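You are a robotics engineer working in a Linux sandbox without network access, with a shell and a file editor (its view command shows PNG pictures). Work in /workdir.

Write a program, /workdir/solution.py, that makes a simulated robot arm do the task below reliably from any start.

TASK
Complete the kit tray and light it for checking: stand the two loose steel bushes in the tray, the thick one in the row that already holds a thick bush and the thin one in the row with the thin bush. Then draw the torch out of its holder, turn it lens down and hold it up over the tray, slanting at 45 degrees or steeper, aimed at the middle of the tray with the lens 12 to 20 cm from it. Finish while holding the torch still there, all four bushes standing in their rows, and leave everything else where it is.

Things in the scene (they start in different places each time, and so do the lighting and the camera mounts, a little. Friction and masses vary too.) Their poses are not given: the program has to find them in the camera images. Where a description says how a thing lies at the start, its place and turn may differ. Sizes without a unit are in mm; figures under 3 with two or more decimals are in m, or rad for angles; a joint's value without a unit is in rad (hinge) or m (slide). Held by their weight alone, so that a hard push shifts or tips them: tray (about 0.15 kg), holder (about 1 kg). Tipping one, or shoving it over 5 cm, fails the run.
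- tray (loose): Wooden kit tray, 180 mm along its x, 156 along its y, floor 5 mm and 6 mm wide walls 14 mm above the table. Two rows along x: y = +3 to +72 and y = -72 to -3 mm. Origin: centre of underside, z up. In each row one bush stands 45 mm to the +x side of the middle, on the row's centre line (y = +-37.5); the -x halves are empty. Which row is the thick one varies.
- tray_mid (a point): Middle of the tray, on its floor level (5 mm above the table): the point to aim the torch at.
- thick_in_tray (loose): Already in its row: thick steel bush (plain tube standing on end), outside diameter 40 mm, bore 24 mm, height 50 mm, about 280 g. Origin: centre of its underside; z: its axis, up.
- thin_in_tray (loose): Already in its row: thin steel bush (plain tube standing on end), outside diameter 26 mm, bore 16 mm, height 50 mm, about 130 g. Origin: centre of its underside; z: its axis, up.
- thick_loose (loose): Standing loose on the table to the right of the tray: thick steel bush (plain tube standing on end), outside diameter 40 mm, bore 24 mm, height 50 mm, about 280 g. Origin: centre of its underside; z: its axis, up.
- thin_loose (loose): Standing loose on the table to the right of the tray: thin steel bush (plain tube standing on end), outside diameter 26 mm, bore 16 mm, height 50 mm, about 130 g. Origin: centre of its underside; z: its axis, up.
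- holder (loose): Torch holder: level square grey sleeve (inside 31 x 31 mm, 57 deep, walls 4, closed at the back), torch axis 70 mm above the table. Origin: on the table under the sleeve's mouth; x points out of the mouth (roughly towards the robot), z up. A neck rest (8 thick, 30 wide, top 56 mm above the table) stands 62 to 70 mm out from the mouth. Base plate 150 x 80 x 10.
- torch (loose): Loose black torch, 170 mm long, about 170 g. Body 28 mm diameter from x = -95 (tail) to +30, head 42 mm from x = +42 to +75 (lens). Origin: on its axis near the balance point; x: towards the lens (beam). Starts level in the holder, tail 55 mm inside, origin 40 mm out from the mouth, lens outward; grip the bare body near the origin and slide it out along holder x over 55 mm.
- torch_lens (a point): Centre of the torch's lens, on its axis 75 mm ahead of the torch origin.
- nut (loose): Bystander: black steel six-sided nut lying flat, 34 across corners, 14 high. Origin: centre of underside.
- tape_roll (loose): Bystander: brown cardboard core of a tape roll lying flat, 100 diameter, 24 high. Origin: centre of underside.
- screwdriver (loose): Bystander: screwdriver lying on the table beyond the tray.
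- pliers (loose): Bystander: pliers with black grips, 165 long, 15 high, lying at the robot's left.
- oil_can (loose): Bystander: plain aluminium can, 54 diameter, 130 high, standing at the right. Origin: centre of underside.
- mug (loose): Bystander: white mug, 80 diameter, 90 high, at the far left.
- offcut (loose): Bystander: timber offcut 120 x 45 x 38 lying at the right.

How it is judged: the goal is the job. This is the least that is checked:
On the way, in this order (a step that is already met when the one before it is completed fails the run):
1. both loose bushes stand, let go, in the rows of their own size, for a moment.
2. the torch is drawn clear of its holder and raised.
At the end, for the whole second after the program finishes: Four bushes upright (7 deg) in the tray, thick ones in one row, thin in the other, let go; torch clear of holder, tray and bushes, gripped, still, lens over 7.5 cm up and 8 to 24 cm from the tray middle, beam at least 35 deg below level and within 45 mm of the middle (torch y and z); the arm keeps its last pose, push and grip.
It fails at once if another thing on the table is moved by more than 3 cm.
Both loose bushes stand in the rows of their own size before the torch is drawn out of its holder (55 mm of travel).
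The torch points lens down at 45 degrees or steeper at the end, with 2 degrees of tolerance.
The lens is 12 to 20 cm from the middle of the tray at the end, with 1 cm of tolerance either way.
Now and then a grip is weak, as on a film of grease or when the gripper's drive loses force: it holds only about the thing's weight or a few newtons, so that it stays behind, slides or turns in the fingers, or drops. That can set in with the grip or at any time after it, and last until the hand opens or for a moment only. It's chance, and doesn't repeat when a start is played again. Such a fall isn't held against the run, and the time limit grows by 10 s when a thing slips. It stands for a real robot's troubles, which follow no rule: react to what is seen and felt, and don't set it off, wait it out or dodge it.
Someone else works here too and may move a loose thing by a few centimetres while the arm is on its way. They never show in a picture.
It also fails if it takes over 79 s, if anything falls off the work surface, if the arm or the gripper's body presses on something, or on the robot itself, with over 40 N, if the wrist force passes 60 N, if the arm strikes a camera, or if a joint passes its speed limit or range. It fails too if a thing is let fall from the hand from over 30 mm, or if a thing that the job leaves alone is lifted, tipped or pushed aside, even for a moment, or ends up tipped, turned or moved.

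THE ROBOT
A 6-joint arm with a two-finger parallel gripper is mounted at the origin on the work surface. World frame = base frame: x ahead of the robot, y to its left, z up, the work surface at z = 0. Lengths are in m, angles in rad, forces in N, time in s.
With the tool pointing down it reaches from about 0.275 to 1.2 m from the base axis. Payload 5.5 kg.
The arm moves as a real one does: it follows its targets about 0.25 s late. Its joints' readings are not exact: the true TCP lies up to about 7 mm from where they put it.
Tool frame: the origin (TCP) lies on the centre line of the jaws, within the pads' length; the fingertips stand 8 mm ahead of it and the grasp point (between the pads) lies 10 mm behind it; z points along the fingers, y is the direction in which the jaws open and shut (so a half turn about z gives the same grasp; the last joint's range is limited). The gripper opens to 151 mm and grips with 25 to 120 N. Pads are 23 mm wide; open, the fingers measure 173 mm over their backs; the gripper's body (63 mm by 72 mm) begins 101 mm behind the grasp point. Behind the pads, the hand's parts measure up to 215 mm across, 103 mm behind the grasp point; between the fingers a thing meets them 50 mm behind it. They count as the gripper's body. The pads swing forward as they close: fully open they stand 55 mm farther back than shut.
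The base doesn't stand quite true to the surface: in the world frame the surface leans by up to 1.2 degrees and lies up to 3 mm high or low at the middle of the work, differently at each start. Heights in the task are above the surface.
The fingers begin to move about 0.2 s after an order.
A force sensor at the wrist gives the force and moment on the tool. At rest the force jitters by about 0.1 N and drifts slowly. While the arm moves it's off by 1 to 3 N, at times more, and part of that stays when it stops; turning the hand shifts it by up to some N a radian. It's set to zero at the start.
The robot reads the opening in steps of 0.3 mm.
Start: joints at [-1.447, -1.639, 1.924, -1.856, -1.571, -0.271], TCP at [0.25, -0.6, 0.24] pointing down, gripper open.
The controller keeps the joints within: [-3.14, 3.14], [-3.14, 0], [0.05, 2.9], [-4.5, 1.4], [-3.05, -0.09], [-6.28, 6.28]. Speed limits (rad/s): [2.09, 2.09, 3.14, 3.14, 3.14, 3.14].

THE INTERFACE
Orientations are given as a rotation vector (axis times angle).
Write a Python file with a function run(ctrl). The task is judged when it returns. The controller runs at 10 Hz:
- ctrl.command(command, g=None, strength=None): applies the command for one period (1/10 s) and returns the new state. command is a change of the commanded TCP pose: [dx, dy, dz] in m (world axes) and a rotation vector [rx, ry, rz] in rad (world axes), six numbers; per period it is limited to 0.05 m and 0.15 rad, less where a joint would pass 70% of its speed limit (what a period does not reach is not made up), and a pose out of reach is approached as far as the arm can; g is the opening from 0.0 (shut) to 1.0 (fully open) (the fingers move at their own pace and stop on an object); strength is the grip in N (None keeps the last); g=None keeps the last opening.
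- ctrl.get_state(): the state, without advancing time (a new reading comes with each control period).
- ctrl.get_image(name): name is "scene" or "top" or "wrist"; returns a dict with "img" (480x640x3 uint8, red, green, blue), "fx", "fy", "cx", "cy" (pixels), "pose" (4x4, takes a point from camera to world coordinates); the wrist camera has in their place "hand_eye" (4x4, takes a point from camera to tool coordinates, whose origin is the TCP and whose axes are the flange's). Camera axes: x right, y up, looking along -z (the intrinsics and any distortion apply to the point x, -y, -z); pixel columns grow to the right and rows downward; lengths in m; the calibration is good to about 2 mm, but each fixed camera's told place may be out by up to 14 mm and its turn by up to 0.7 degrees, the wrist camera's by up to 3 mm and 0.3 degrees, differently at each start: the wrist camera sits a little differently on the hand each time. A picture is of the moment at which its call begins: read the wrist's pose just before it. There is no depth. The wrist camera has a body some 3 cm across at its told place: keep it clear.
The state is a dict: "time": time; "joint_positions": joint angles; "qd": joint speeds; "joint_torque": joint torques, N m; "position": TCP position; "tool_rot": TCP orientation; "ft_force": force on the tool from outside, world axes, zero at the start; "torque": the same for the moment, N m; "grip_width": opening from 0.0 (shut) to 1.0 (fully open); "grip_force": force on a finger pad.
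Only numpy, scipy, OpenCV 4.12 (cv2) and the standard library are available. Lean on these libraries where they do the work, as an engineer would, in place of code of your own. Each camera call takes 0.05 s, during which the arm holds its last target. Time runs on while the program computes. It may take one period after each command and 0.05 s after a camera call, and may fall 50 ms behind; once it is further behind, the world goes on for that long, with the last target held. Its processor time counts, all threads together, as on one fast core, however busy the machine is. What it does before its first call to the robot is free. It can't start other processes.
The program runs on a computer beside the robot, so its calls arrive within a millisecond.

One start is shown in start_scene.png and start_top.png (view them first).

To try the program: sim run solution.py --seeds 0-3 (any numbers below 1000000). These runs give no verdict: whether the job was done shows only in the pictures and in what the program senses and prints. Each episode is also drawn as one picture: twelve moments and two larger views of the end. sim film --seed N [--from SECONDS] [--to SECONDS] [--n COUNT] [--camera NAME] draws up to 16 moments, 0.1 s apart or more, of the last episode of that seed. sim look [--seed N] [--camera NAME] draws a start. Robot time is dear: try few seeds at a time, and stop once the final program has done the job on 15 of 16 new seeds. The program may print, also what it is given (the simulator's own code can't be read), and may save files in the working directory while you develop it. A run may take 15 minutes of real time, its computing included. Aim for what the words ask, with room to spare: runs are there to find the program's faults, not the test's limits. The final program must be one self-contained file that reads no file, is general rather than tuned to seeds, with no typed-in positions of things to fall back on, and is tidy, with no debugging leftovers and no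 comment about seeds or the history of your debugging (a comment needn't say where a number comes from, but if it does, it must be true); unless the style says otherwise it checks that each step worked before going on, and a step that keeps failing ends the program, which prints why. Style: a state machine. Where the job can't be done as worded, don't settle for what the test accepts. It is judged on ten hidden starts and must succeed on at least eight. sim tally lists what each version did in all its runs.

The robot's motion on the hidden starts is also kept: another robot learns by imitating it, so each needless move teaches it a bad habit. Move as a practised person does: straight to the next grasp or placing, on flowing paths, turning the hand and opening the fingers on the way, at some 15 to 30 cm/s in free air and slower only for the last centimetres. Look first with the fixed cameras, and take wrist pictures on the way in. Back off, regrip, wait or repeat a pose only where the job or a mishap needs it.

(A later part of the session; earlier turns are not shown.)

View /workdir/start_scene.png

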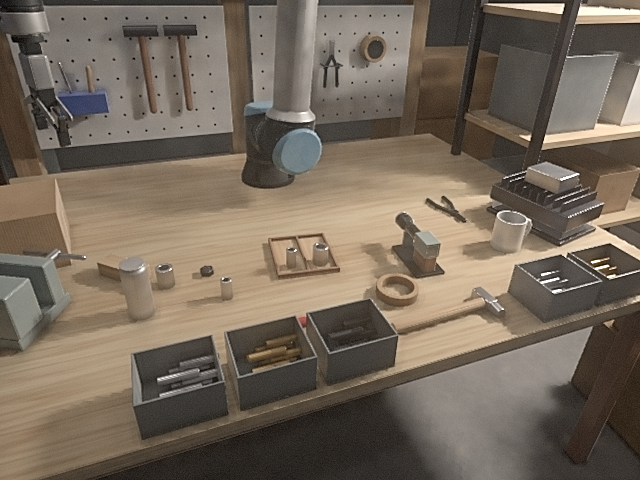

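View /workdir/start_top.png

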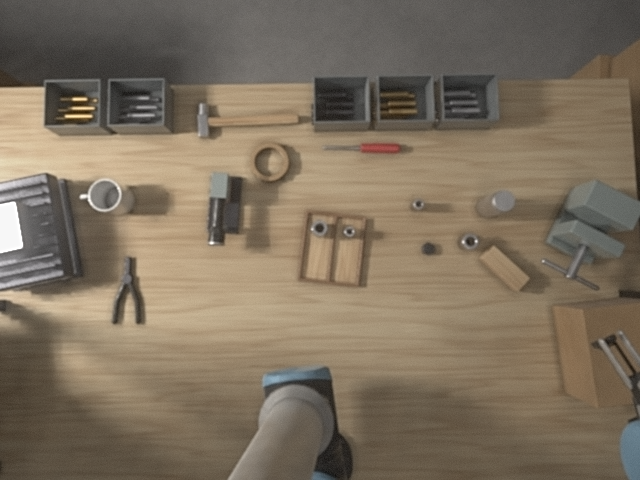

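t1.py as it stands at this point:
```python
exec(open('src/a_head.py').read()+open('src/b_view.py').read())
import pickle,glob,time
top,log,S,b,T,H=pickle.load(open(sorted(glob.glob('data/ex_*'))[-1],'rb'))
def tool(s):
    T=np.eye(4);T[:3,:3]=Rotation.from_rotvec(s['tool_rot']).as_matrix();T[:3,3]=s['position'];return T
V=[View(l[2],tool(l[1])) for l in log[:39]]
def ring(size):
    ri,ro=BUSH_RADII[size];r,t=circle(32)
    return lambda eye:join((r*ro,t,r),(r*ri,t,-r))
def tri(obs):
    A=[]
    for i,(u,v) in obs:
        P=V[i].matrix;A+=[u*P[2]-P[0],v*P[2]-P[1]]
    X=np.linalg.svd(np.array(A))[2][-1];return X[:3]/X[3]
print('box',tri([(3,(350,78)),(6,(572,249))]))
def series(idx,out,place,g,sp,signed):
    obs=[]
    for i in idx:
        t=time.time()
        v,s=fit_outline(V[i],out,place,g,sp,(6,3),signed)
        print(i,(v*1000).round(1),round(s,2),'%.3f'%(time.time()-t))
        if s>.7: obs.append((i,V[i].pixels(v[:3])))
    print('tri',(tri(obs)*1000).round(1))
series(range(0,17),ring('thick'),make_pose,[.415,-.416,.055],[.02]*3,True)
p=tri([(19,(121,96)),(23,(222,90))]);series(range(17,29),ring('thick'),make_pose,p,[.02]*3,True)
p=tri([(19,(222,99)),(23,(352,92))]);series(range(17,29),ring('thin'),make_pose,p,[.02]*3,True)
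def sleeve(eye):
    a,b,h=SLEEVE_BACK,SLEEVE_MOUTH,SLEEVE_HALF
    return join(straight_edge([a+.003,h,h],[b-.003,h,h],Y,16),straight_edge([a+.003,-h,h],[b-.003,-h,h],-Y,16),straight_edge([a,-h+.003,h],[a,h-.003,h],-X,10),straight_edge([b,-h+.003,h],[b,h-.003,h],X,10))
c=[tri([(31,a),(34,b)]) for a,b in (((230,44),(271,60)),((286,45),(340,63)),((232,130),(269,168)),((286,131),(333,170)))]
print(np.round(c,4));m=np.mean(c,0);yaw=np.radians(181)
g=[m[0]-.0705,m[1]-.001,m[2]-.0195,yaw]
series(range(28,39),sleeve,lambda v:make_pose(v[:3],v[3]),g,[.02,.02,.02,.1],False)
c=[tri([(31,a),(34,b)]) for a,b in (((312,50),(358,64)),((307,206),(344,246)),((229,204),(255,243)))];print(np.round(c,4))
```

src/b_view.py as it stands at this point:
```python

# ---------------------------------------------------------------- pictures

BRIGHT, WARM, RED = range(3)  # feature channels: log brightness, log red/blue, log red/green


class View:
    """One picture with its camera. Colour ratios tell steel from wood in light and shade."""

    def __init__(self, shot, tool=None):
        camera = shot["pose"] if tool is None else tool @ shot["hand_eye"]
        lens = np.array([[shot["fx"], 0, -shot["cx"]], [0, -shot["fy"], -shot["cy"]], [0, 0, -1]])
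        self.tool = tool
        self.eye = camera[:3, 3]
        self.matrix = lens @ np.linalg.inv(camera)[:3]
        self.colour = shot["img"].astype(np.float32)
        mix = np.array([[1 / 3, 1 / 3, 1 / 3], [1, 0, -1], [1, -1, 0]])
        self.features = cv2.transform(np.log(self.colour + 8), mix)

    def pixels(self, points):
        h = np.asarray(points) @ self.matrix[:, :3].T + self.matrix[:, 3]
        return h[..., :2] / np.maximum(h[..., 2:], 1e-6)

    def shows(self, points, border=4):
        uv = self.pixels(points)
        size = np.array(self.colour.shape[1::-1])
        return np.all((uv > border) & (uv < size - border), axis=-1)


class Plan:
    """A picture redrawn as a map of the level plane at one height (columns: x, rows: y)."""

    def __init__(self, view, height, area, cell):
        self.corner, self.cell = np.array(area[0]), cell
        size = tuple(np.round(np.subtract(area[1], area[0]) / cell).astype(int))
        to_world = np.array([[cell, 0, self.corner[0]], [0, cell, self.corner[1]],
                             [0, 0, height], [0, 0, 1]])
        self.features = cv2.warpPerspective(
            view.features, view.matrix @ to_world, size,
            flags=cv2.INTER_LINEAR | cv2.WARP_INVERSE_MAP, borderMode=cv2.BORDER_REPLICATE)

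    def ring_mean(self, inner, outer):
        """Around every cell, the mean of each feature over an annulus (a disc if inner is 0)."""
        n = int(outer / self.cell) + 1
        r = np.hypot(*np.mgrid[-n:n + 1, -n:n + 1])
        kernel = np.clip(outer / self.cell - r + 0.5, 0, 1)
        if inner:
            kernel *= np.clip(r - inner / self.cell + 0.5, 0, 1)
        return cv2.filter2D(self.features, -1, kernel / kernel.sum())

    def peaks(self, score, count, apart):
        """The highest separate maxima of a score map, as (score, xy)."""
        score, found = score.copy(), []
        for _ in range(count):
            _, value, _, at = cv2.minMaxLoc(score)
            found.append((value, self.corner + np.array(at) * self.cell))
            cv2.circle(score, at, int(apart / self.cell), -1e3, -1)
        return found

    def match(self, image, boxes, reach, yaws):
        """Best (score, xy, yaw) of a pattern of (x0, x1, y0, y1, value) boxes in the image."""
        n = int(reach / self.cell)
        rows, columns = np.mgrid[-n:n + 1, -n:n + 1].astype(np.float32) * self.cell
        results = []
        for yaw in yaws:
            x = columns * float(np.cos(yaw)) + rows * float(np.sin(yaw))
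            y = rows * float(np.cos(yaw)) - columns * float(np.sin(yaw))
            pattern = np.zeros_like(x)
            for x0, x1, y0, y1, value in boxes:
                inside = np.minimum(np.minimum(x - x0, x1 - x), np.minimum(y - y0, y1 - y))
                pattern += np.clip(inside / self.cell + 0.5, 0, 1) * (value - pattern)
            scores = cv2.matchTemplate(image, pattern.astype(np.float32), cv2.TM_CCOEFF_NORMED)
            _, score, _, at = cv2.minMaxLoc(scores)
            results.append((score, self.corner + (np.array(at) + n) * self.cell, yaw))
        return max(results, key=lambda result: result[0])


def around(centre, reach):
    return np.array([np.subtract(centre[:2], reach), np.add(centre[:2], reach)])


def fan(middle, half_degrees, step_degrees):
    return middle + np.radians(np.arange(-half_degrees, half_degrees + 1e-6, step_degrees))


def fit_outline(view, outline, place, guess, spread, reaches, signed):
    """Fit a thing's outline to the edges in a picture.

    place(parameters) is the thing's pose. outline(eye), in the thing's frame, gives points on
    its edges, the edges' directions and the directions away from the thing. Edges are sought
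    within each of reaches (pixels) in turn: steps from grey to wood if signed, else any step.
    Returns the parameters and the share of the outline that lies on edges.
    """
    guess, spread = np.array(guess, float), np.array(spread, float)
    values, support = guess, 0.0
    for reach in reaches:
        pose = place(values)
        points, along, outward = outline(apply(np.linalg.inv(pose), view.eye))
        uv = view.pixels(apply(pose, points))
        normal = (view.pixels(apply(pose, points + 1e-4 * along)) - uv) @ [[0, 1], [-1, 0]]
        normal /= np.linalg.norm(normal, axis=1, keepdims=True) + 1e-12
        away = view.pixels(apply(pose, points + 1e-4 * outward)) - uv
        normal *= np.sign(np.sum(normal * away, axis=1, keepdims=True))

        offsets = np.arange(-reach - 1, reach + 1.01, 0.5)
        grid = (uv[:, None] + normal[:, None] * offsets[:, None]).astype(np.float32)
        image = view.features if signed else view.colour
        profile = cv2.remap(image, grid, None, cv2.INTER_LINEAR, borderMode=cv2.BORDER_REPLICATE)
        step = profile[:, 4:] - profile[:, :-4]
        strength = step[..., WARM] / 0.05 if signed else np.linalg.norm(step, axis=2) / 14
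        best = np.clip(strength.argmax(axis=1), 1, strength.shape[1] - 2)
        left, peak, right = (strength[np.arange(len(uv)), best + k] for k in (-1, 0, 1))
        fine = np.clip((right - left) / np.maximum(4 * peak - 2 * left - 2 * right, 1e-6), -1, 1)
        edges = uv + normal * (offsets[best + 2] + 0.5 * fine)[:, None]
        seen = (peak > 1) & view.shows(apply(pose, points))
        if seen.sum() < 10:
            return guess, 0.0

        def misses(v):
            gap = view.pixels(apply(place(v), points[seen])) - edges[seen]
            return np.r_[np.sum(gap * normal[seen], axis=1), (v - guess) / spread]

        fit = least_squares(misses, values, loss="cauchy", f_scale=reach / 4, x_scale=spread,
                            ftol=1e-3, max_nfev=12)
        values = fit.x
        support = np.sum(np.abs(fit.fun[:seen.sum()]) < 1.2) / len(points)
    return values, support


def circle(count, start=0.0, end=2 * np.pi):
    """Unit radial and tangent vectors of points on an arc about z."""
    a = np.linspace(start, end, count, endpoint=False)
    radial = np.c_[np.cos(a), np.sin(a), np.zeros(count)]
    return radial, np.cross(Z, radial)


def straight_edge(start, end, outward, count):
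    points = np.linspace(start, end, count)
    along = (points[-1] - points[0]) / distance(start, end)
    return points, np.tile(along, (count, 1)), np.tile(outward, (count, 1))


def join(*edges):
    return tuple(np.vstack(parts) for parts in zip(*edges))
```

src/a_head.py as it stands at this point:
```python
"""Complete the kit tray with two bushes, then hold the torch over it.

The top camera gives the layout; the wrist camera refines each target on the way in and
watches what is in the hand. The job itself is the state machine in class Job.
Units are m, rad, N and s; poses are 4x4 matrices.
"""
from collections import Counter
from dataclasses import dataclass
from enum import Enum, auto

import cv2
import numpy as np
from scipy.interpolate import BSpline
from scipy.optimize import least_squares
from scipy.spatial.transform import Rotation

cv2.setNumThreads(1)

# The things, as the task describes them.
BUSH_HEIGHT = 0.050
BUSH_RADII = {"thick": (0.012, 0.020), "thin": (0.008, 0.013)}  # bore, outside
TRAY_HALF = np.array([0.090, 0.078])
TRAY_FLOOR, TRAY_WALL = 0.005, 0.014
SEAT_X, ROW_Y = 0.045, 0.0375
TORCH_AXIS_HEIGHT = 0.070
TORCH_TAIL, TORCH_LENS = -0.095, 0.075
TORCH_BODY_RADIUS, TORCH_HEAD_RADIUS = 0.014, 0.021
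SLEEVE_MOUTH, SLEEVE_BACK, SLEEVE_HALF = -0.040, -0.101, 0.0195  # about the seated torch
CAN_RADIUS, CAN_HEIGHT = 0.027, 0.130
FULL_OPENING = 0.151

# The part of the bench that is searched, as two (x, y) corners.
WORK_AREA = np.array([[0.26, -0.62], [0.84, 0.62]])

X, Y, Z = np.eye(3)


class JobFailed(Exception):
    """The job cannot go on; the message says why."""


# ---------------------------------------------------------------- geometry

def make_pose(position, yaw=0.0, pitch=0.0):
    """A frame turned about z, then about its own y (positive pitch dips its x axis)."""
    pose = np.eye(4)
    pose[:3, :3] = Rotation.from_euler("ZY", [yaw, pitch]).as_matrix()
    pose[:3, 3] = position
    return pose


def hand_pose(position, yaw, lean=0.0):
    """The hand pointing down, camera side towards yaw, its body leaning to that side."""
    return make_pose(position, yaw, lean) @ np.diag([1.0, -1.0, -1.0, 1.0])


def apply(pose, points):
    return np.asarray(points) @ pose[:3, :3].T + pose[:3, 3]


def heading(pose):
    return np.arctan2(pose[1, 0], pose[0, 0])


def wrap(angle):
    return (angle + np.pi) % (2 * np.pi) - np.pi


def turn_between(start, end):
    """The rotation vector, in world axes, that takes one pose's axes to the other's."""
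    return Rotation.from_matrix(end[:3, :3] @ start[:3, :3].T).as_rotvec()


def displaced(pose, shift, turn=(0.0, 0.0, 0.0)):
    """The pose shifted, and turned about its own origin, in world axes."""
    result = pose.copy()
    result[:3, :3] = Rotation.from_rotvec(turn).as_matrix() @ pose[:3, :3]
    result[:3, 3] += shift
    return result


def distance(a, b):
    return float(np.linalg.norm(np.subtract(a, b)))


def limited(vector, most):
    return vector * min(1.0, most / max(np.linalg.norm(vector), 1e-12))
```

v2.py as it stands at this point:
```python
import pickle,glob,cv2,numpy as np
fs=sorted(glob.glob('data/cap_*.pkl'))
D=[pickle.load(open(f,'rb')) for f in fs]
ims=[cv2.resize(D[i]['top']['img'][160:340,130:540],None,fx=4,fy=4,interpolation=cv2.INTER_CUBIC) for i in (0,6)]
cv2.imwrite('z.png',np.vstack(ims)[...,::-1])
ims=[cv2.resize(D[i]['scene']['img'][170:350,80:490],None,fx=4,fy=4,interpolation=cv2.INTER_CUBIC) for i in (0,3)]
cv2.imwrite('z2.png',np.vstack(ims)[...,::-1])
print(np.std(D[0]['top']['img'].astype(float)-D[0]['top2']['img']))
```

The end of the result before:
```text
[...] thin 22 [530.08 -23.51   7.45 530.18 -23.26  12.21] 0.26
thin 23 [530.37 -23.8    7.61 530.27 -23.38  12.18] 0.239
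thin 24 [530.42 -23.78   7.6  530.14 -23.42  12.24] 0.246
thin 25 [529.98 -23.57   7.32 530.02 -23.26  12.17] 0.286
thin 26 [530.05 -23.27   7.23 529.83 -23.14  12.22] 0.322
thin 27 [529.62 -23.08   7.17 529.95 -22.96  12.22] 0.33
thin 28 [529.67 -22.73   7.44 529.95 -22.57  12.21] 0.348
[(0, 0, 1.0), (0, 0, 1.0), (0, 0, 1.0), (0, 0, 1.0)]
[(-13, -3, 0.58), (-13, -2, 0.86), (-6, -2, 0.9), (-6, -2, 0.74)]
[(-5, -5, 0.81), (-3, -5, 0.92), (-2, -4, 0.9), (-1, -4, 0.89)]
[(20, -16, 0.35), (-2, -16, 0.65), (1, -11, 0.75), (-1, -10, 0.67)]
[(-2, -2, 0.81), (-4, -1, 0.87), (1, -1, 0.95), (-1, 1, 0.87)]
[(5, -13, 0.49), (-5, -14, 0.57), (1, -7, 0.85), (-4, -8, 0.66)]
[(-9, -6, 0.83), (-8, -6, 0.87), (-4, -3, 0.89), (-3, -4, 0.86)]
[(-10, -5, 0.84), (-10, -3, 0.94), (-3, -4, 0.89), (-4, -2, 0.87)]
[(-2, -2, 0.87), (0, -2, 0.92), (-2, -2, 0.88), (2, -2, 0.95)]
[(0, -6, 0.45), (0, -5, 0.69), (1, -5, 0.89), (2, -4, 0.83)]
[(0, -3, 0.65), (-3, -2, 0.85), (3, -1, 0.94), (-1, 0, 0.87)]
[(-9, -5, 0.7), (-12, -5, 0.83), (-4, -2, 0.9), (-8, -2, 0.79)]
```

```bash
cd /workdir; python3 - <<'E'
s=open('src/b_view.py').read()
s=s.replace('''BRIGHT, WARM, RED = range(3)  # feature channels: log brightness, log red/blue, log red/green
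''','''# Feature channels: log brightness, log red/blue, log red/green, and 1 where the hand is not.
BRIGHT, WARM, RED, CLEAR = range(4)
''')
s=s.replace('''    def __init__(self, shot, tool=None):
        camera = shot["pose"] if tool is None else tool @ shot["hand_eye"]
''','''    def __init__(self, shot, camera, hand=None):
''').replace("        self.tool = tool\n","")
s=s.replace('''        self.features = cv2.transform(np.log(self.colour + 8), mix)
''','''        clear = np.ones(self.colour.shape[:2], np.float32)
        if hand is not None:
            cv2.fillConvexPoly(clear, cv2.convexHull(self.pixels(hand).astype(np.int32)), 0)
        self.features = np.dstack([cv2.transform(np.log(self.colour + 8), mix), clear])
''')
s=s.replace('''        self.features = cv2.warpPerspective(
            view.features, view.matrix @ to_world, size,
            flags=cv2.INTER_LINEAR | cv2.WARP_INVERSE_MAP, borderMode=cv2.BORDER_REPLICATE)
''','''        self.features = cv2.warpPerspective(view.features, view.matrix @ to_world, size,
                                            flags=cv2.INTER_LINEAR | cv2.WARP_INVERSE_MAP)

    def places(self, mask):
        """The (x, y) of the cells that a mask marks."""
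        return self.corner + np.argwhere(mask)[:, ::-1] * self.cell
''')
open('src/b_view.py','w').write(s)
s=open('src/a_head.py').read()
s=s.replace("CAN_RADIUS, CAN_HEIGHT = 0.027, 0.130\n","OFFCUT_HALF, OFFCUT_HEIGHT = (0.060, 0.0225), 0.038\nCAN_HEIGHT = 0.130\n")
open('src/a_head.py','w').write(s)
E
cat > src/c_things.py <<'E'

# ---------------------------------------------------------------- finding the things

def ring_scores(plan, size):
    """How much each cell of a map looks like a bush's top: a grey ring round a dark bore."""
    bore, outside = BUSH_RADII[size]
    hole = plan.ring_mean(0, 0.8 * bore)
    ring = plan.ring_mean(1.1 * bore, 0.95 * outside)
    table = plan.ring_mean(outside + 0.004, outside + 0.010)
    dark = np.clip(ring[..., BRIGHT] - hole[..., BRIGHT], 0, None)
    grey = np.clip(table[..., WARM] - ring[..., WARM], 0, None)
    black = np.clip(table[..., BRIGHT] - ring[..., BRIGHT] - 0.25, 0, None)
    return np.sqrt(dark * grey) - black


def fit_ring(view, size, pose):
    """Fit a bush's top face near the origin of pose; returns its centre and the support."""
    bore, outside = BUSH_RADII[size]
    radial, tangent = circle(32)
    # The faceted edges show a little inside their nominal radii.
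    edges = join((radial * (outside - 0.00065), tangent, radial),
                 (radial * (bore - 0.00045), tangent, -radial))
    shift, support = fit_outline(view, lambda eye: edges, lambda v: displaced(pose, v),
                                 np.zeros(3), [0.02] * 3, (5, 3), signed=True)
    return pose[:3, 3] + shift, support


def sight_bushes(view, size, near, reach):
    """Centres of the tops of standing bushes of one size that a wrist picture shows near a point."""
    bore, outside = BUSH_RADII[size]
    plan = Plan(view, near[2], around(near, reach + outside), 0.0015 if reach < 0.1 else 0.002)
    ring = plan.ring_mean(bore, outside - 0.001)[..., WARM]
    score = np.minimum(plan.ring_mean(0, bore - 0.002)[..., WARM] - ring,
                       plan.ring_mean(outside + 0.001, outside + 0.005)[..., WARM] - ring)
    tops = []
    for value, xy in plan.peaks(score, 4, outside):
        if value > 0.05 and distance(xy, near[:2]) < reach:
            top, support = fit_ring(view, size, make_pose([*xy, near[2]]))
            if support > 0.7 and abs(top[2] - near[2]) < 0.03:
                tops.append(top)
    return sorted(tops, key=lambda top: distance(top, near))


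def match_tray(view, surface, area, yaws, cell):
    """Find the tray by its walls, which are darker and redder than what lies beside them."""
    plan = Plan(view, surface + 0.012, area, cell)
    clear = (plan.features[..., CLEAR] > 0.99).astype(np.float32)
    walls = (4 * plan.features[..., RED] - plan.features[..., BRIGHT]) * clear
    local = [cv2.GaussianBlur(image, (0, 0), 0.015 / cell) for image in (walls, clear)]
    walls = np.clip(walls - local[0] / (local[1] + 1e-3), -0.3, 0.6) * clear
    x, y = TRAY_HALF
    boxes = [(-x, x, -y, y, 1.0), (0.006 - x, x - 0.006, 0.003, y - 0.006, 0.0),
             (0.006 - x, x - 0.006, 0.006 - y, -0.003, 0.0)]
    score, xy, yaw = plan.match(walls, boxes, 0.122, yaws)
    return score, make_pose([*xy, surface], yaw)


def match_holder(view, surface, area, yaws):
    """Find the holder with the torch in it, roughly; the pose is the torch's."""
    plan = Plan(view, surface + 0.08, area, 0.003)
    features = plan.features
    greyness = -2 * features[..., WARM] - 0.3 * features[..., BRIGHT]
    clear = features[..., CLEAR] > 0.99
    if not clear.any():
        return 0.0, None
    greyness[~clear] = np.median(greyness[clear])
    # The base plate lies lower, so it shows shifted towards the camera.
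    drift = 0.07 * (view.eye[:2] - area.mean(axis=0)) / (view.eye[2] - surface)
    dx, dy, _ = make_pose(np.zeros(3), -np.mean(yaws))[:3, :2] @ drift
    boxes = [(dx - 0.11, dx + 0.04, dy - 0.038, dy + 0.038, 0.9),
             (SLEEVE_BACK, SLEEVE_MOUTH, -SLEEVE_HALF, SLEEVE_HALF, 1.0),
             (SLEEVE_MOUTH, 0.04, -TORCH_BODY_RADIUS, TORCH_BODY_RADIUS, 1.0),
             (0.04, TORCH_LENS, -TORCH_HEAD_RADIUS, TORCH_HEAD_RADIUS, 1.0)]
    score, xy, yaw = plan.match(greyness, boxes, 0.13, yaws)
    return score, make_pose([*xy, surface + TORCH_AXIS_HEIGHT], yaw)


def fit_sleeve(view, torch):
    """Fit the top face of the holder's sleeve; returns the seated torch's pose and the support."""
    a, b, h, trim = SLEEVE_BACK, SLEEVE_MOUTH, SLEEVE_HALF, 0.003
    edges = join(straight_edge([a + trim, h, h], [b - trim, h, h], Y, 16),
                 straight_edge([a + trim, -h, h], [b - trim, -h, h], -Y, 16),
                 straight_edge([a, trim - h, h], [a, h - trim, h], -X, 12),
                 straight_edge([b, trim - h, h], [b, h - trim, h], X, 12))

    def place(v):
        return displaced(torch, v[:3], v[3] * Z)

    values, support = fit_outline(view, lambda eye: edges, place, np.zeros(4),
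                                  [0.02, 0.02, 0.01, 0.1], (9, 5, 3), signed=False)
    return place(values), support


def columns(places, radius, height):
    """Obstacles as upright cylinders: rows of x, y, radius, height."""
    places = np.reshape(places, (-1, 2))
    return np.c_[places, np.tile([radius, height], (len(places), 1))]


def map_bystanders(view, tray, bushes):
    """What stands about on the bench, from the top picture, as upright cylinders."""
    cell = 0.004
    high, low = (Plan(view, z, WORK_AREA, cell) for z in (CAN_HEIGHT, 0.02))
    wood = np.median(low.features.reshape(-1, 4), axis=0)
    grid = np.zeros(low.features.shape[:2], bool)
    grid[::3, ::3] = True

    # Anything grey and wider than a bush is taken to be as tall as the can.
    grey = (high.features[..., WARM] < wood[WARM] - 0.13).astype(np.uint8)
    disc = cv2.getStructuringElement(cv2.MORPH_ELLIPSE, (11, 11))
    tall = high.places(grid & (cv2.morphologyEx(grey, cv2.MORPH_OPEN, disc) > 0))

    unlike_wood = ((low.features[..., WARM] < wood[WARM] - 0.15)
                   | (low.features[..., RED] > wood[RED] + 0.3))
    small = low.places(grid & unlike_wood)
    for top in bushes:
        small = small[np.linalg.norm(small - top[:2], axis=1) > 0.036]

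    # The offcut is a slightly warmer wood than the bench, to the right of the tray.
    right = np.array([WORK_AREA[0], [WORK_AREA[1, 0] - 0.1, tray[1, 3] - 0.1]])
    right[0, 1] -= 0.05
    plan = Plan(view, OFFCUT_HEIGHT, right, cell)
    warmth = np.clip(plan.features[..., WARM] - wood[WARM]
                     + 2 * (plan.features[..., RED] - wood[RED]), -0.05, 0.25)
    x, y = OFFCUT_HALF
    _, xy, yaw = plan.match(warmth, [(-x, x, -y, y, 1.0)], 0.072, fan(0.0, 90, 10))
    offcut = apply(make_pose([*xy, 0], yaw), np.outer(np.linspace(y - x, x - y, 4), X))
    return np.vstack([columns(tall, 0.008, CAN_HEIGHT), columns(small, 0.008, 0.022),
                      columns(offcut[:, :2], 1.25 * y, OFFCUT_HEIGHT)])


class Track:
    """A thing's place, fused over wrist pictures: each fixes it well across the line of sight."""

    def __init__(self, position):
        self.position = np.array(position, float)
        self.covariance = np.diag([0.03, 0.03, 0.01]) ** 2
        self.sightings = 0

    def update(self, position, eye):
        ray = position - eye
        miss = position - self.position
        moved = np.linalg.norm(np.cross(miss, ray)) > 0.007 * np.linalg.norm(ray)
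        self.covariance += np.diag([1.0, 1.0, 0.0]) * (0.03 if moved else 0.0004) ** 2
        noise = 0.002 ** 2 * (ray @ ray) * np.eye(3) + 0.03 ** 2 * np.outer(ray, ray)
        gain = self.covariance @ np.linalg.inv(self.covariance + noise)
        self.position = self.position + gain @ miss
        self.covariance -= gain @ self.covariance
        self.sightings += 1

E
cat > t3.py <<'E'
exec(''.join(open('src/'+f).read() for f in ('a_head.py','b_view.py','c_things.py')))
import pickle,glob,time
D=[pickle.load(open(f,'rb')) for f in sorted(glob.glob('data/cap_*.pkl'))]
ims=[]
for d in D:
    t=time.time()
    v=View(d['top'],d['top']['pose'])
    s,tray=match_tray(v,0,WORK_AREA,fan(0,44,4),.003)
    left=np.array([[WORK_AREA[0,0],0.0],[.88,.62]])
    s2,h=match_holder(v,0,left,fan(np.pi,48,4))
    plan=Plan(v,.05,WORK_AREA,.002)
    o='';tops=[]
    for size in BUSH_RADII:
        sc=ring_scores(plan,size)
        pk=[(a,p) for a,p in plan.peaks(sc,14,.03) if p[1]<tray[1,3]+.07 and -.52<p[1] and p[0]<.76 and all(distance(p,q)>.03 for q in tops)]
        tops+=[p for a,p in pk[:2]];o+=str([round(a,2) for a,p in pk[:4]])
    ob=map_bystanders(v,tray,tops)
    sv=View(d['scene'],d['scene']['pose'])
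    s3,t2=match_tray(sv,0,around(tray[:3,3],.19),fan(heading(tray),12,2),.003)
    print('%.2f %.2f'%(s,s2),o,len(ob),'scene %.2f'%s3,(t2-tray)[:2,3].round(3),round(np.degrees(heading(t2)-heading(tray))),'%.2f'%(time.time()-t))
    im=d['top']['img'].copy()
    for x,y,r,hh in ob: cv2.circle(im,tuple(v.pixels([x,y,hh]).astype(int)),int(r*380),(255,0,0) if hh>.1 else (0,0,255),1)
    for p in tops: cv2.circle(im,tuple(v.pixels([*p,.05]).astype(int)),12,(0,255,0),1)
    cv2.polylines(im,[v.pixels(apply(h,[[-.101,.0195,.0195],[-.04,.0195,.0195],[-.04,-.0195,.0195],[-.101,-.0195,.0195]])).round().astype(int)],True,(0,255,0))
    ims.append(im[100:380])
cv2.imwrite('z.png',np.vstack([np.hstack(ims[k:k+3]) for k in range(0,12,3)])[...,::-1])
E
python3 t3.py
```

View /workdir/z.png

```text
0.61 0.92 [0.56, 0.43, 0.17, 0.15][0.33, 0.27, 0.16] 442 scene 0.47 [-0.031  0.005] -2 0.19
0.65 0.93 [0.5, 0.42, 0.21, 0.18][0.4, 0.27, 0.18] 594 scene 0.57 [ 0.032 -0.028] 0 0.18
0.69 0.82 [0.41, 0.4, 0.19, 0.17][0.37, 0.33, 0.18] 540 scene 0.58 [0.023 0.005] 0 0.18
0.71 0.93 [0.44, 0.41, 0.2, 0.17][0.33, 0.28, 0.18] 515 scene 0.59 [ 0.011 -0.01 ] 0 0.18
0.62 0.79 [0.54, 0.43, 0.17, 0.16][0.43, 0.23, 0.19] 414 scene 0.51 [-0.001  0.005] 0 0.17
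0.64 0.80 [0.53, 0.43, 0.21, 0.16][0.36, 0.29, 0.16] 562 scene 0.53 [-0.013  0.005] 2 0.17
0.65 0.87 [0.51, 0.38, 0.19, 0.16][0.35, 0.2, 0.17] 538 scene 0.60 [-0.01   0.017] -2 0.18
0.65 0.94 [0.46, 0.36, 0.17, 0.16][0.3, 0.25, 0.17] 561 scene 0.61 [ 0.038 -0.004] 2 0.18
0.71 0.83 [0.36, 0.32, 0.17, 0.13][0.31, 0.3, 0.12] 507 scene 0.58 [0.002 0.005] 0 0.18
0.69 0.76 [0.53, 0.45, 0.22, 0.16][0.36, 0.26, 0.18] 380 scene 0.58 [-0.013  0.002] 2 0.18
0.70 0.91 [0.53, 0.48, 0.21, 0.16][0.37, 0.37, 0.18] 566 scene 0.56 [ 0.017 -0.013] 0 0.18
0.67 0.83 [0.46, 0.38, 0.18, 0.16][0.31, 0.28, 0.16] 416 scene 0.55 [0.011 0.008] 0 0.18
```

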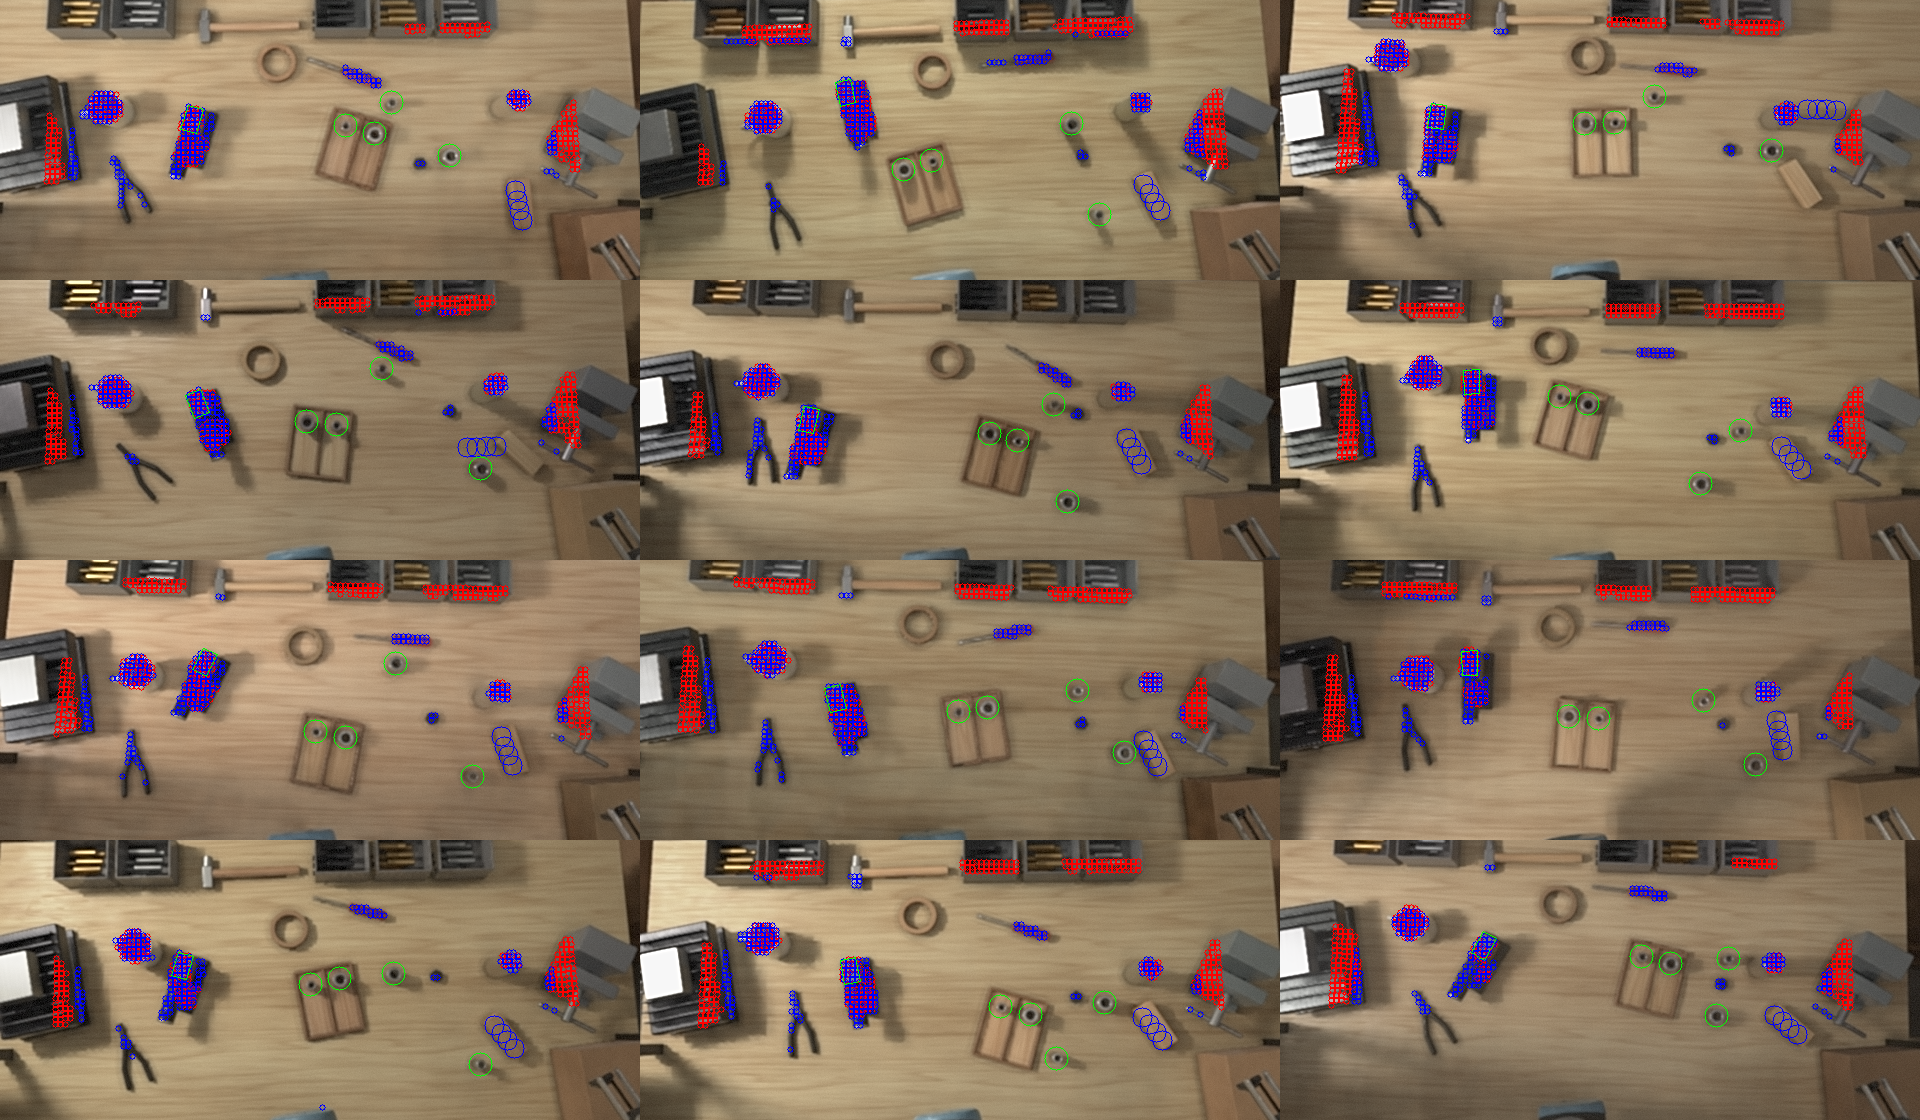

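```bash
cd /workdir; python3 - <<'E'
s=open('src/c_things.py').read()
a=s.index("    # The offcut is a slightly"); b=s.index("    offcut = apply")
s=s[:a]+'''    # The offcut is wood on wood: it shows by its outline, to the right of the tray.
    right = np.array([WORK_AREA[0] - [0, 0.04], [WORK_AREA[1, 0] - 0.1, tray[1, 3] - 0.1]])
    plan = Plan(view, OFFCUT_HEIGHT, right, 0.003)
    shade = plan.features[..., :CLEAR] * np.float32([1, 2, 3])
    slope = [cv2.Sobel(shade, -1, *order) for order in ((1, 0), (0, 1))]
    outline = np.clip(np.linalg.norm(np.dstack([0.5 * slope[0], slope[1]]), axis=2), 0, 0.8)
    is_grey = cv2.dilate((plan.features[..., WARM] < wood[WARM] - 0.12).astype(np.uint8),
                         np.ones((5, 5))) > 0
    outline[is_grey] = np.median(outline)
    x, y = OFFCUT_HALF
    boxes = [(-x - 0.005, x + 0.005, -y - 0.005, y + 0.005, 1.0),
             (0.005 - x, x - 0.005, 0.005 - y, y - 0.005, 0.4)]
    _, xy, yaw = plan.match(outline, boxes, 0.075, fan(0.0, 90, 7.5))
'''+s[b:]
s=s.replace('''    black = np.clip(table[..., BRIGHT] - ring[..., BRIGHT] - 0.25, 0, None)
''','''    whole = plan.ring_mean(0, outside)
    black = np.clip(table[..., BRIGHT] - whole[..., BRIGHT] - 0.55, 0, None)  # as the nut is
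''')
open('src/c_things.py','w').write(s)
s=open('t3.py').read()
s=s.replace("        tops+=","        dk=(plan.ring_mean(.017,.023)-plan.ring_mean(0,.013))[...,0]\n        if size=='thin': o+=str([round(float(dk[tuple(((p-plan.corner)/.002).round().astype(int)[::-1])]),2) for a,p in pk])\n        tops+=")
open('t3.py','w').write(s)
E
python3 t3.py
```

View /workdir/z.png

```text
0.61 0.92 [0.56, 0.43, 0.17, 0.16][0.17, 0.18, 0.37][0.33, 0.27, 0.17] 442 scene 0.47 [-0.031  0.005] -2 0.40
0.65 0.93 [0.5, 0.42, 0.21, 0.19][0.19, 0.27, 0.3][0.4, 0.27, 0.18] 594 scene 0.57 [ 0.032 -0.028] 0 0.39
0.69 0.82 [0.41, 0.4, 0.19, 0.17][0.23, 0.25, 0.31][0.37, 0.33, 0.18] 540 scene 0.58 [0.023 0.005] 0 0.38
0.71 0.93 [0.44, 0.41, 0.2, 0.17][0.29, 0.26, 0.33][0.33, 0.28, 0.18] 515 scene 0.59 [ 0.011 -0.01 ] 0 0.38
0.62 0.79 [0.54, 0.43, 0.17, 0.17][-0.0, 0.17, 0.32][0.43, 0.23, 0.19] 414 scene 0.51 [-0.001  0.005] 0 0.38
0.64 0.80 [0.53, 0.43, 0.21, 0.17][0.13, 0.18, 0.45][0.36, 0.29, 0.16] 562 scene 0.53 [-0.013  0.005] 2 0.39
0.65 0.87 [0.51, 0.38, 0.19, 0.17][0.19, 0.07, 0.37][0.35, 0.2, 0.18] 538 scene 0.60 [-0.01   0.017] -2 0.39
0.65 0.94 [0.46, 0.36, 0.17, 0.16][-0.07, 0.22, 0.33][0.3, 0.25, 0.17] 561 scene 0.61 [ 0.038 -0.004] 2 0.39
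0.71 0.83 [0.36, 0.32, 0.17, 0.13][0.15, 0.0, 0.22][0.31, 0.3, 0.12] 507 scene 0.58 [0.002 0.005] 0 0.39
0.69 0.76 [0.53, 0.45, 0.22, 0.17][0.31, 0.21, 0.39][0.36, 0.26, 0.19] 380 scene 0.58 [-0.013  0.002] 2 0.39
0.70 0.91 [0.53, 0.48, 0.21, 0.18][0.17, 0.23, 0.37][0.37, 0.37, 0.18] 566 scene 0.56 [ 0.017 -0.013] 0 0.39
0.67 0.83 [0.46, 0.38, 0.18, 0.16][0.26, 0.14, 0.35][0.31, 0.28, 0.16] 416 scene 0.55 [0.011 0.008] 0 0.39
```

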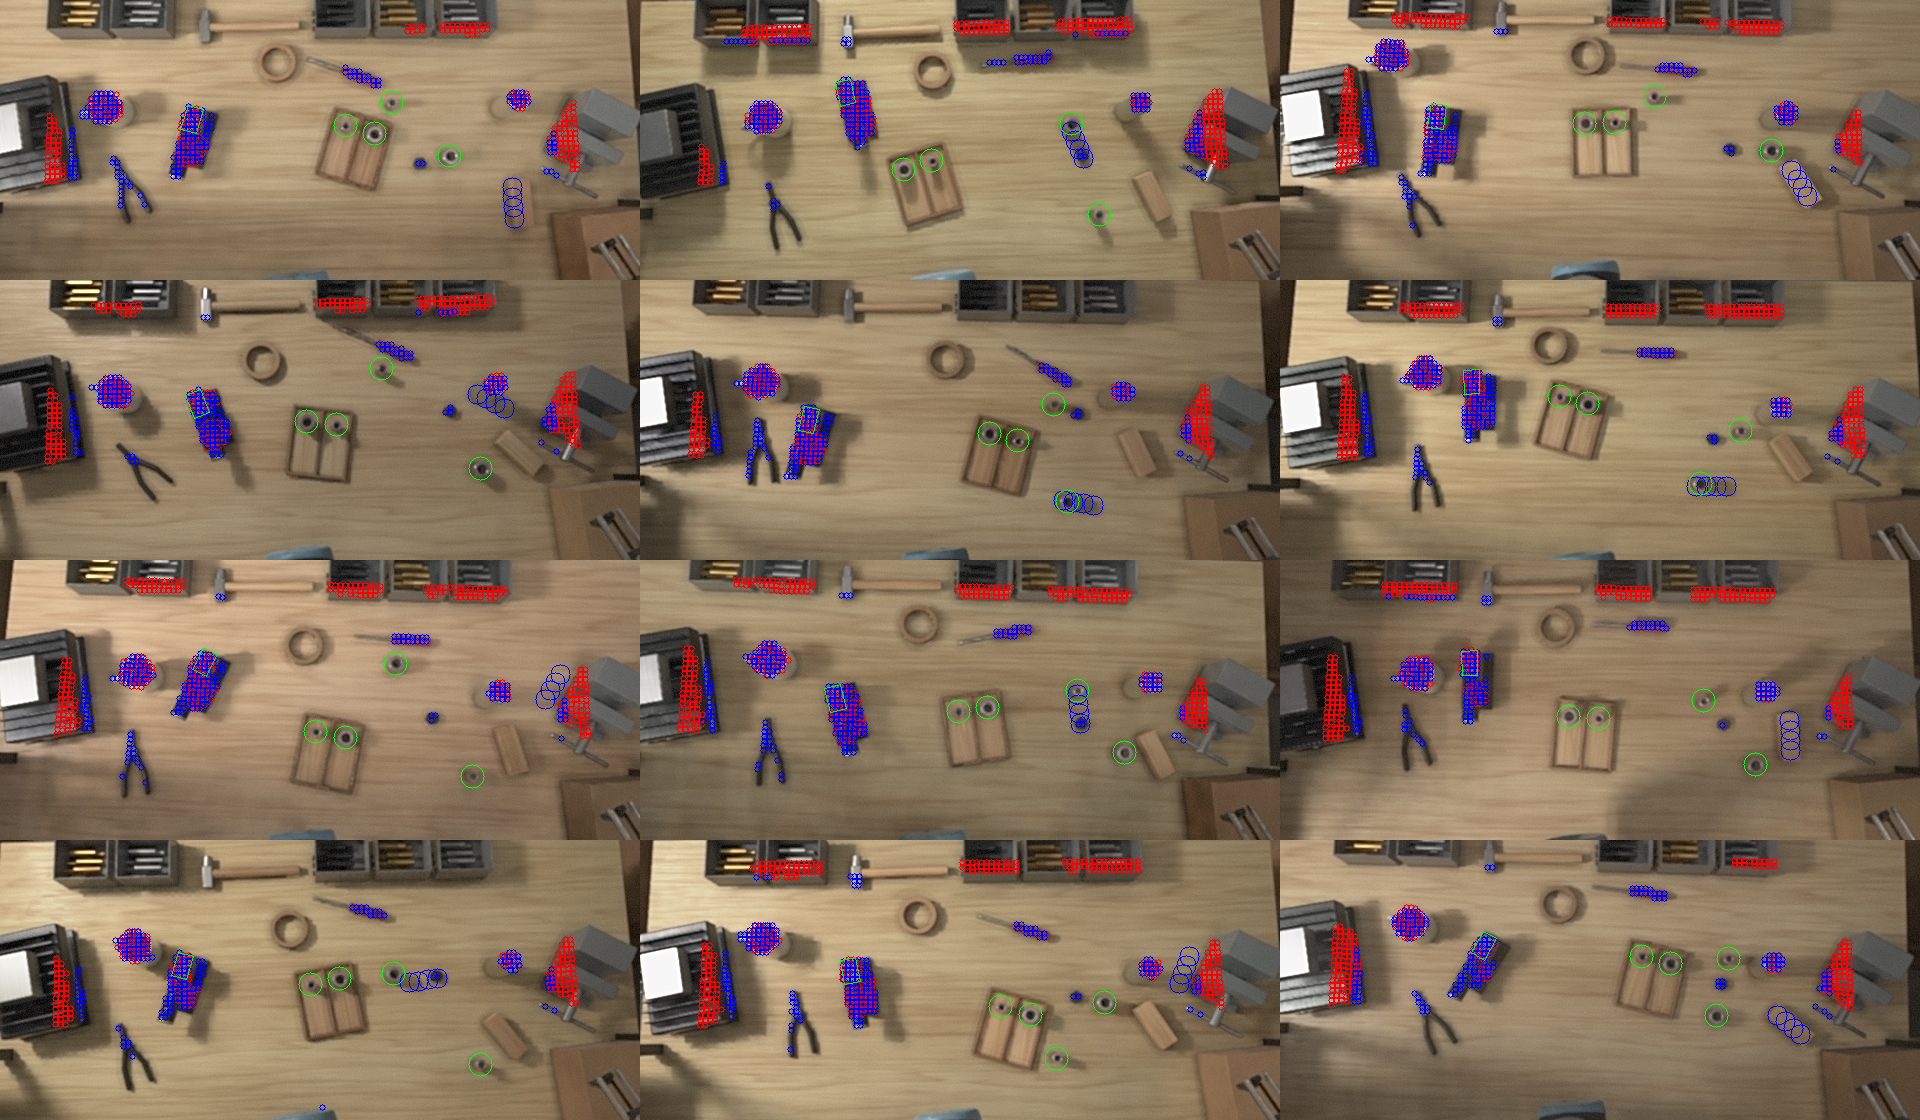

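```bash
cd /workdir; python3 - <<'E'
s=open('src/c_things.py').read()
a=s.index("    # The offcut is wood on"); b=s.index("    offcut = apply")
s=s[:a]+'''    x, y = OFFCUT_HALF
'''+s[b:]
s=s.replace("apply(make_pose([*xy, 0], yaw), np.outer","apply(find_offcut(view, tray, wood), np.outer")
s=s.replace('''def map_bystanders(''','''def find_offcut(view, tray, wood):
    """The offcut is wood on wood: a patch warmer or lighter than the bench on all four sides."""
    right = np.array([WORK_AREA[0], [WORK_AREA[1, 0] - 0.1, tray[1, 3] - 0.1]])
    plan = Plan(view, OFFCUT_HEIGHT, right, 0.004)
    tint = plan.features - wood
    image = np.clip(tint[..., WARM] + 2 * tint[..., RED], -0.03, 0.25) + 0.3 * tint[..., BRIGHT]
    x, y = OFFCUT_HALF
    rim, results = 0.010, []
    for yaw in fan(0.0, 90, 7.5):
        top, *sides = (cv2.filter2D(image, -1, kernel / kernel.sum()) for kernel in (
            plan.pattern([(*box, 1.0)], 0.076, yaw) for box in (
                (-x, x, -y, y), (-x, x, y, y + rim), (-x, x, -y - rim, -y),
                (x, x + rim, -y, y), (-x - rim, -x, -y, y))))
        results.append((*plan.peaks(top - np.max(sides, axis=0), 1, 0)[0], yaw))
    _, xy, yaw = max(results, key=lambda result: result[0])
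    return make_pose([*xy, 0.0], yaw)


def map_bystanders(''')
s=s.replace('''    return np.sqrt(dark * grey) - black''','''    return np.sqrt(dark * grey) - 2 * cv2.dilate(black, np.ones((11, 11)))''').replace("- 0.55, 0","- 0.5, 0")
open('src/c_things.py','w').write(s)
s=open('src/b_view.py').read()
a=s.index("    def match(self"); b=s.index("            _, score, _, at = cv2.minMaxLoc(scores)")
s=s[:a]+'''    def pattern(self, boxes, reach, yaw):
        """A small map with (x0, x1, y0, y1, value) boxes painted on it, turned by yaw."""
        n = int(reach / self.cell)
        rows, columns = np.mgrid[-n:n + 1, -n:n + 1] * self.cell
        x = columns * np.cos(yaw) + rows * np.sin(yaw)
        y = rows * np.cos(yaw) - columns * np.sin(yaw)
        pattern = np.zeros_like(x)
        for x0, x1, y0, y1, value in boxes:
            inside = np.minimum(np.minimum(x - x0, x1 - x), np.minimum(y - y0, y1 - y))
            pattern += np.clip(inside / self.cell + 0.5, 0, 1) * (value - pattern)
        return pattern.astype(np.float32)

    def match(self, image, boxes, reach, yaws):
        """The best (score, xy, yaw) of a pattern of boxes in an image on this map."""
        results = []
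        for yaw in yaws:
            pattern = self.pattern(boxes, reach, yaw)
            n = len(pattern) // 2
            scores = cv2.matchTemplate(image, pattern, cv2.TM_CCOEFF_NORMED)
'''+s[b:]
open('src/b_view.py','w').write(s)
E
python3 t3.py
```

View /workdir/z.png

```text
0.61 0.92 [0.56, 0.43, 0.17, 0.16][0.17, 0.18][0.33, 0.27] 442 scene 0.47 [-0.031  0.005] -2 0.49
0.65 0.93 [0.5, 0.42, 0.21, 0.19][0.19, 0.27, 0.3][0.4, 0.27, 0.18] 594 scene 0.57 [ 0.032 -0.028] 0 0.50
0.69 0.82 [0.41, 0.4, 0.19, 0.17][0.23, 0.25][0.37, 0.33] 540 scene 0.58 [0.023 0.005] 0 0.50
0.71 0.93 [0.44, 0.41, 0.2, 0.17][0.29, 0.26][0.33, 0.28] 515 scene 0.59 [ 0.011 -0.01 ] 0 0.48
0.62 0.79 [0.54, 0.43, 0.17, 0.15][-0.0, 0.17][0.43, 0.23] 414 scene 0.51 [-0.001  0.005] 0 0.47
0.64 0.80 [0.53, 0.43, 0.21, 0.16][0.13, 0.18][0.36, 0.29] 562 scene 0.53 [-0.013  0.005] 2 0.49
0.65 0.87 [0.51, 0.38, 0.19, 0.14][0.19, 0.07][0.35, 0.2] 538 scene 0.60 [-0.01   0.017] -2 0.48
0.65 0.94 [0.46, 0.36, 0.17, 0.16][-0.07, 0.22][0.3, 0.25] 561 scene 0.61 [ 0.038 -0.004] 2 0.47
0.71 0.83 [0.36, 0.32, 0.17, 0.13][0.15, 0.0, 0.22][0.31, 0.3, 0.12] 507 scene 0.58 [0.002 0.005] 0 0.48
0.69 0.76 [0.53, 0.45, 0.22, 0.16][0.31, 0.21][0.36, 0.26] 380 scene 0.58 [-0.013  0.002] 2 0.49
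0.70 0.91 [0.53, 0.48, 0.21, 0.18][0.17, 0.23][0.37, 0.37] 566 scene 0.56 [ 0.017 -0.013] 0 0.48
0.67 0.83 [0.46, 0.38, 0.18, 0.16][0.26, 0.14, 0.35][0.31, 0.28, 0.12] 416 scene 0.55 [0.011 0.008] 0 0.46
```

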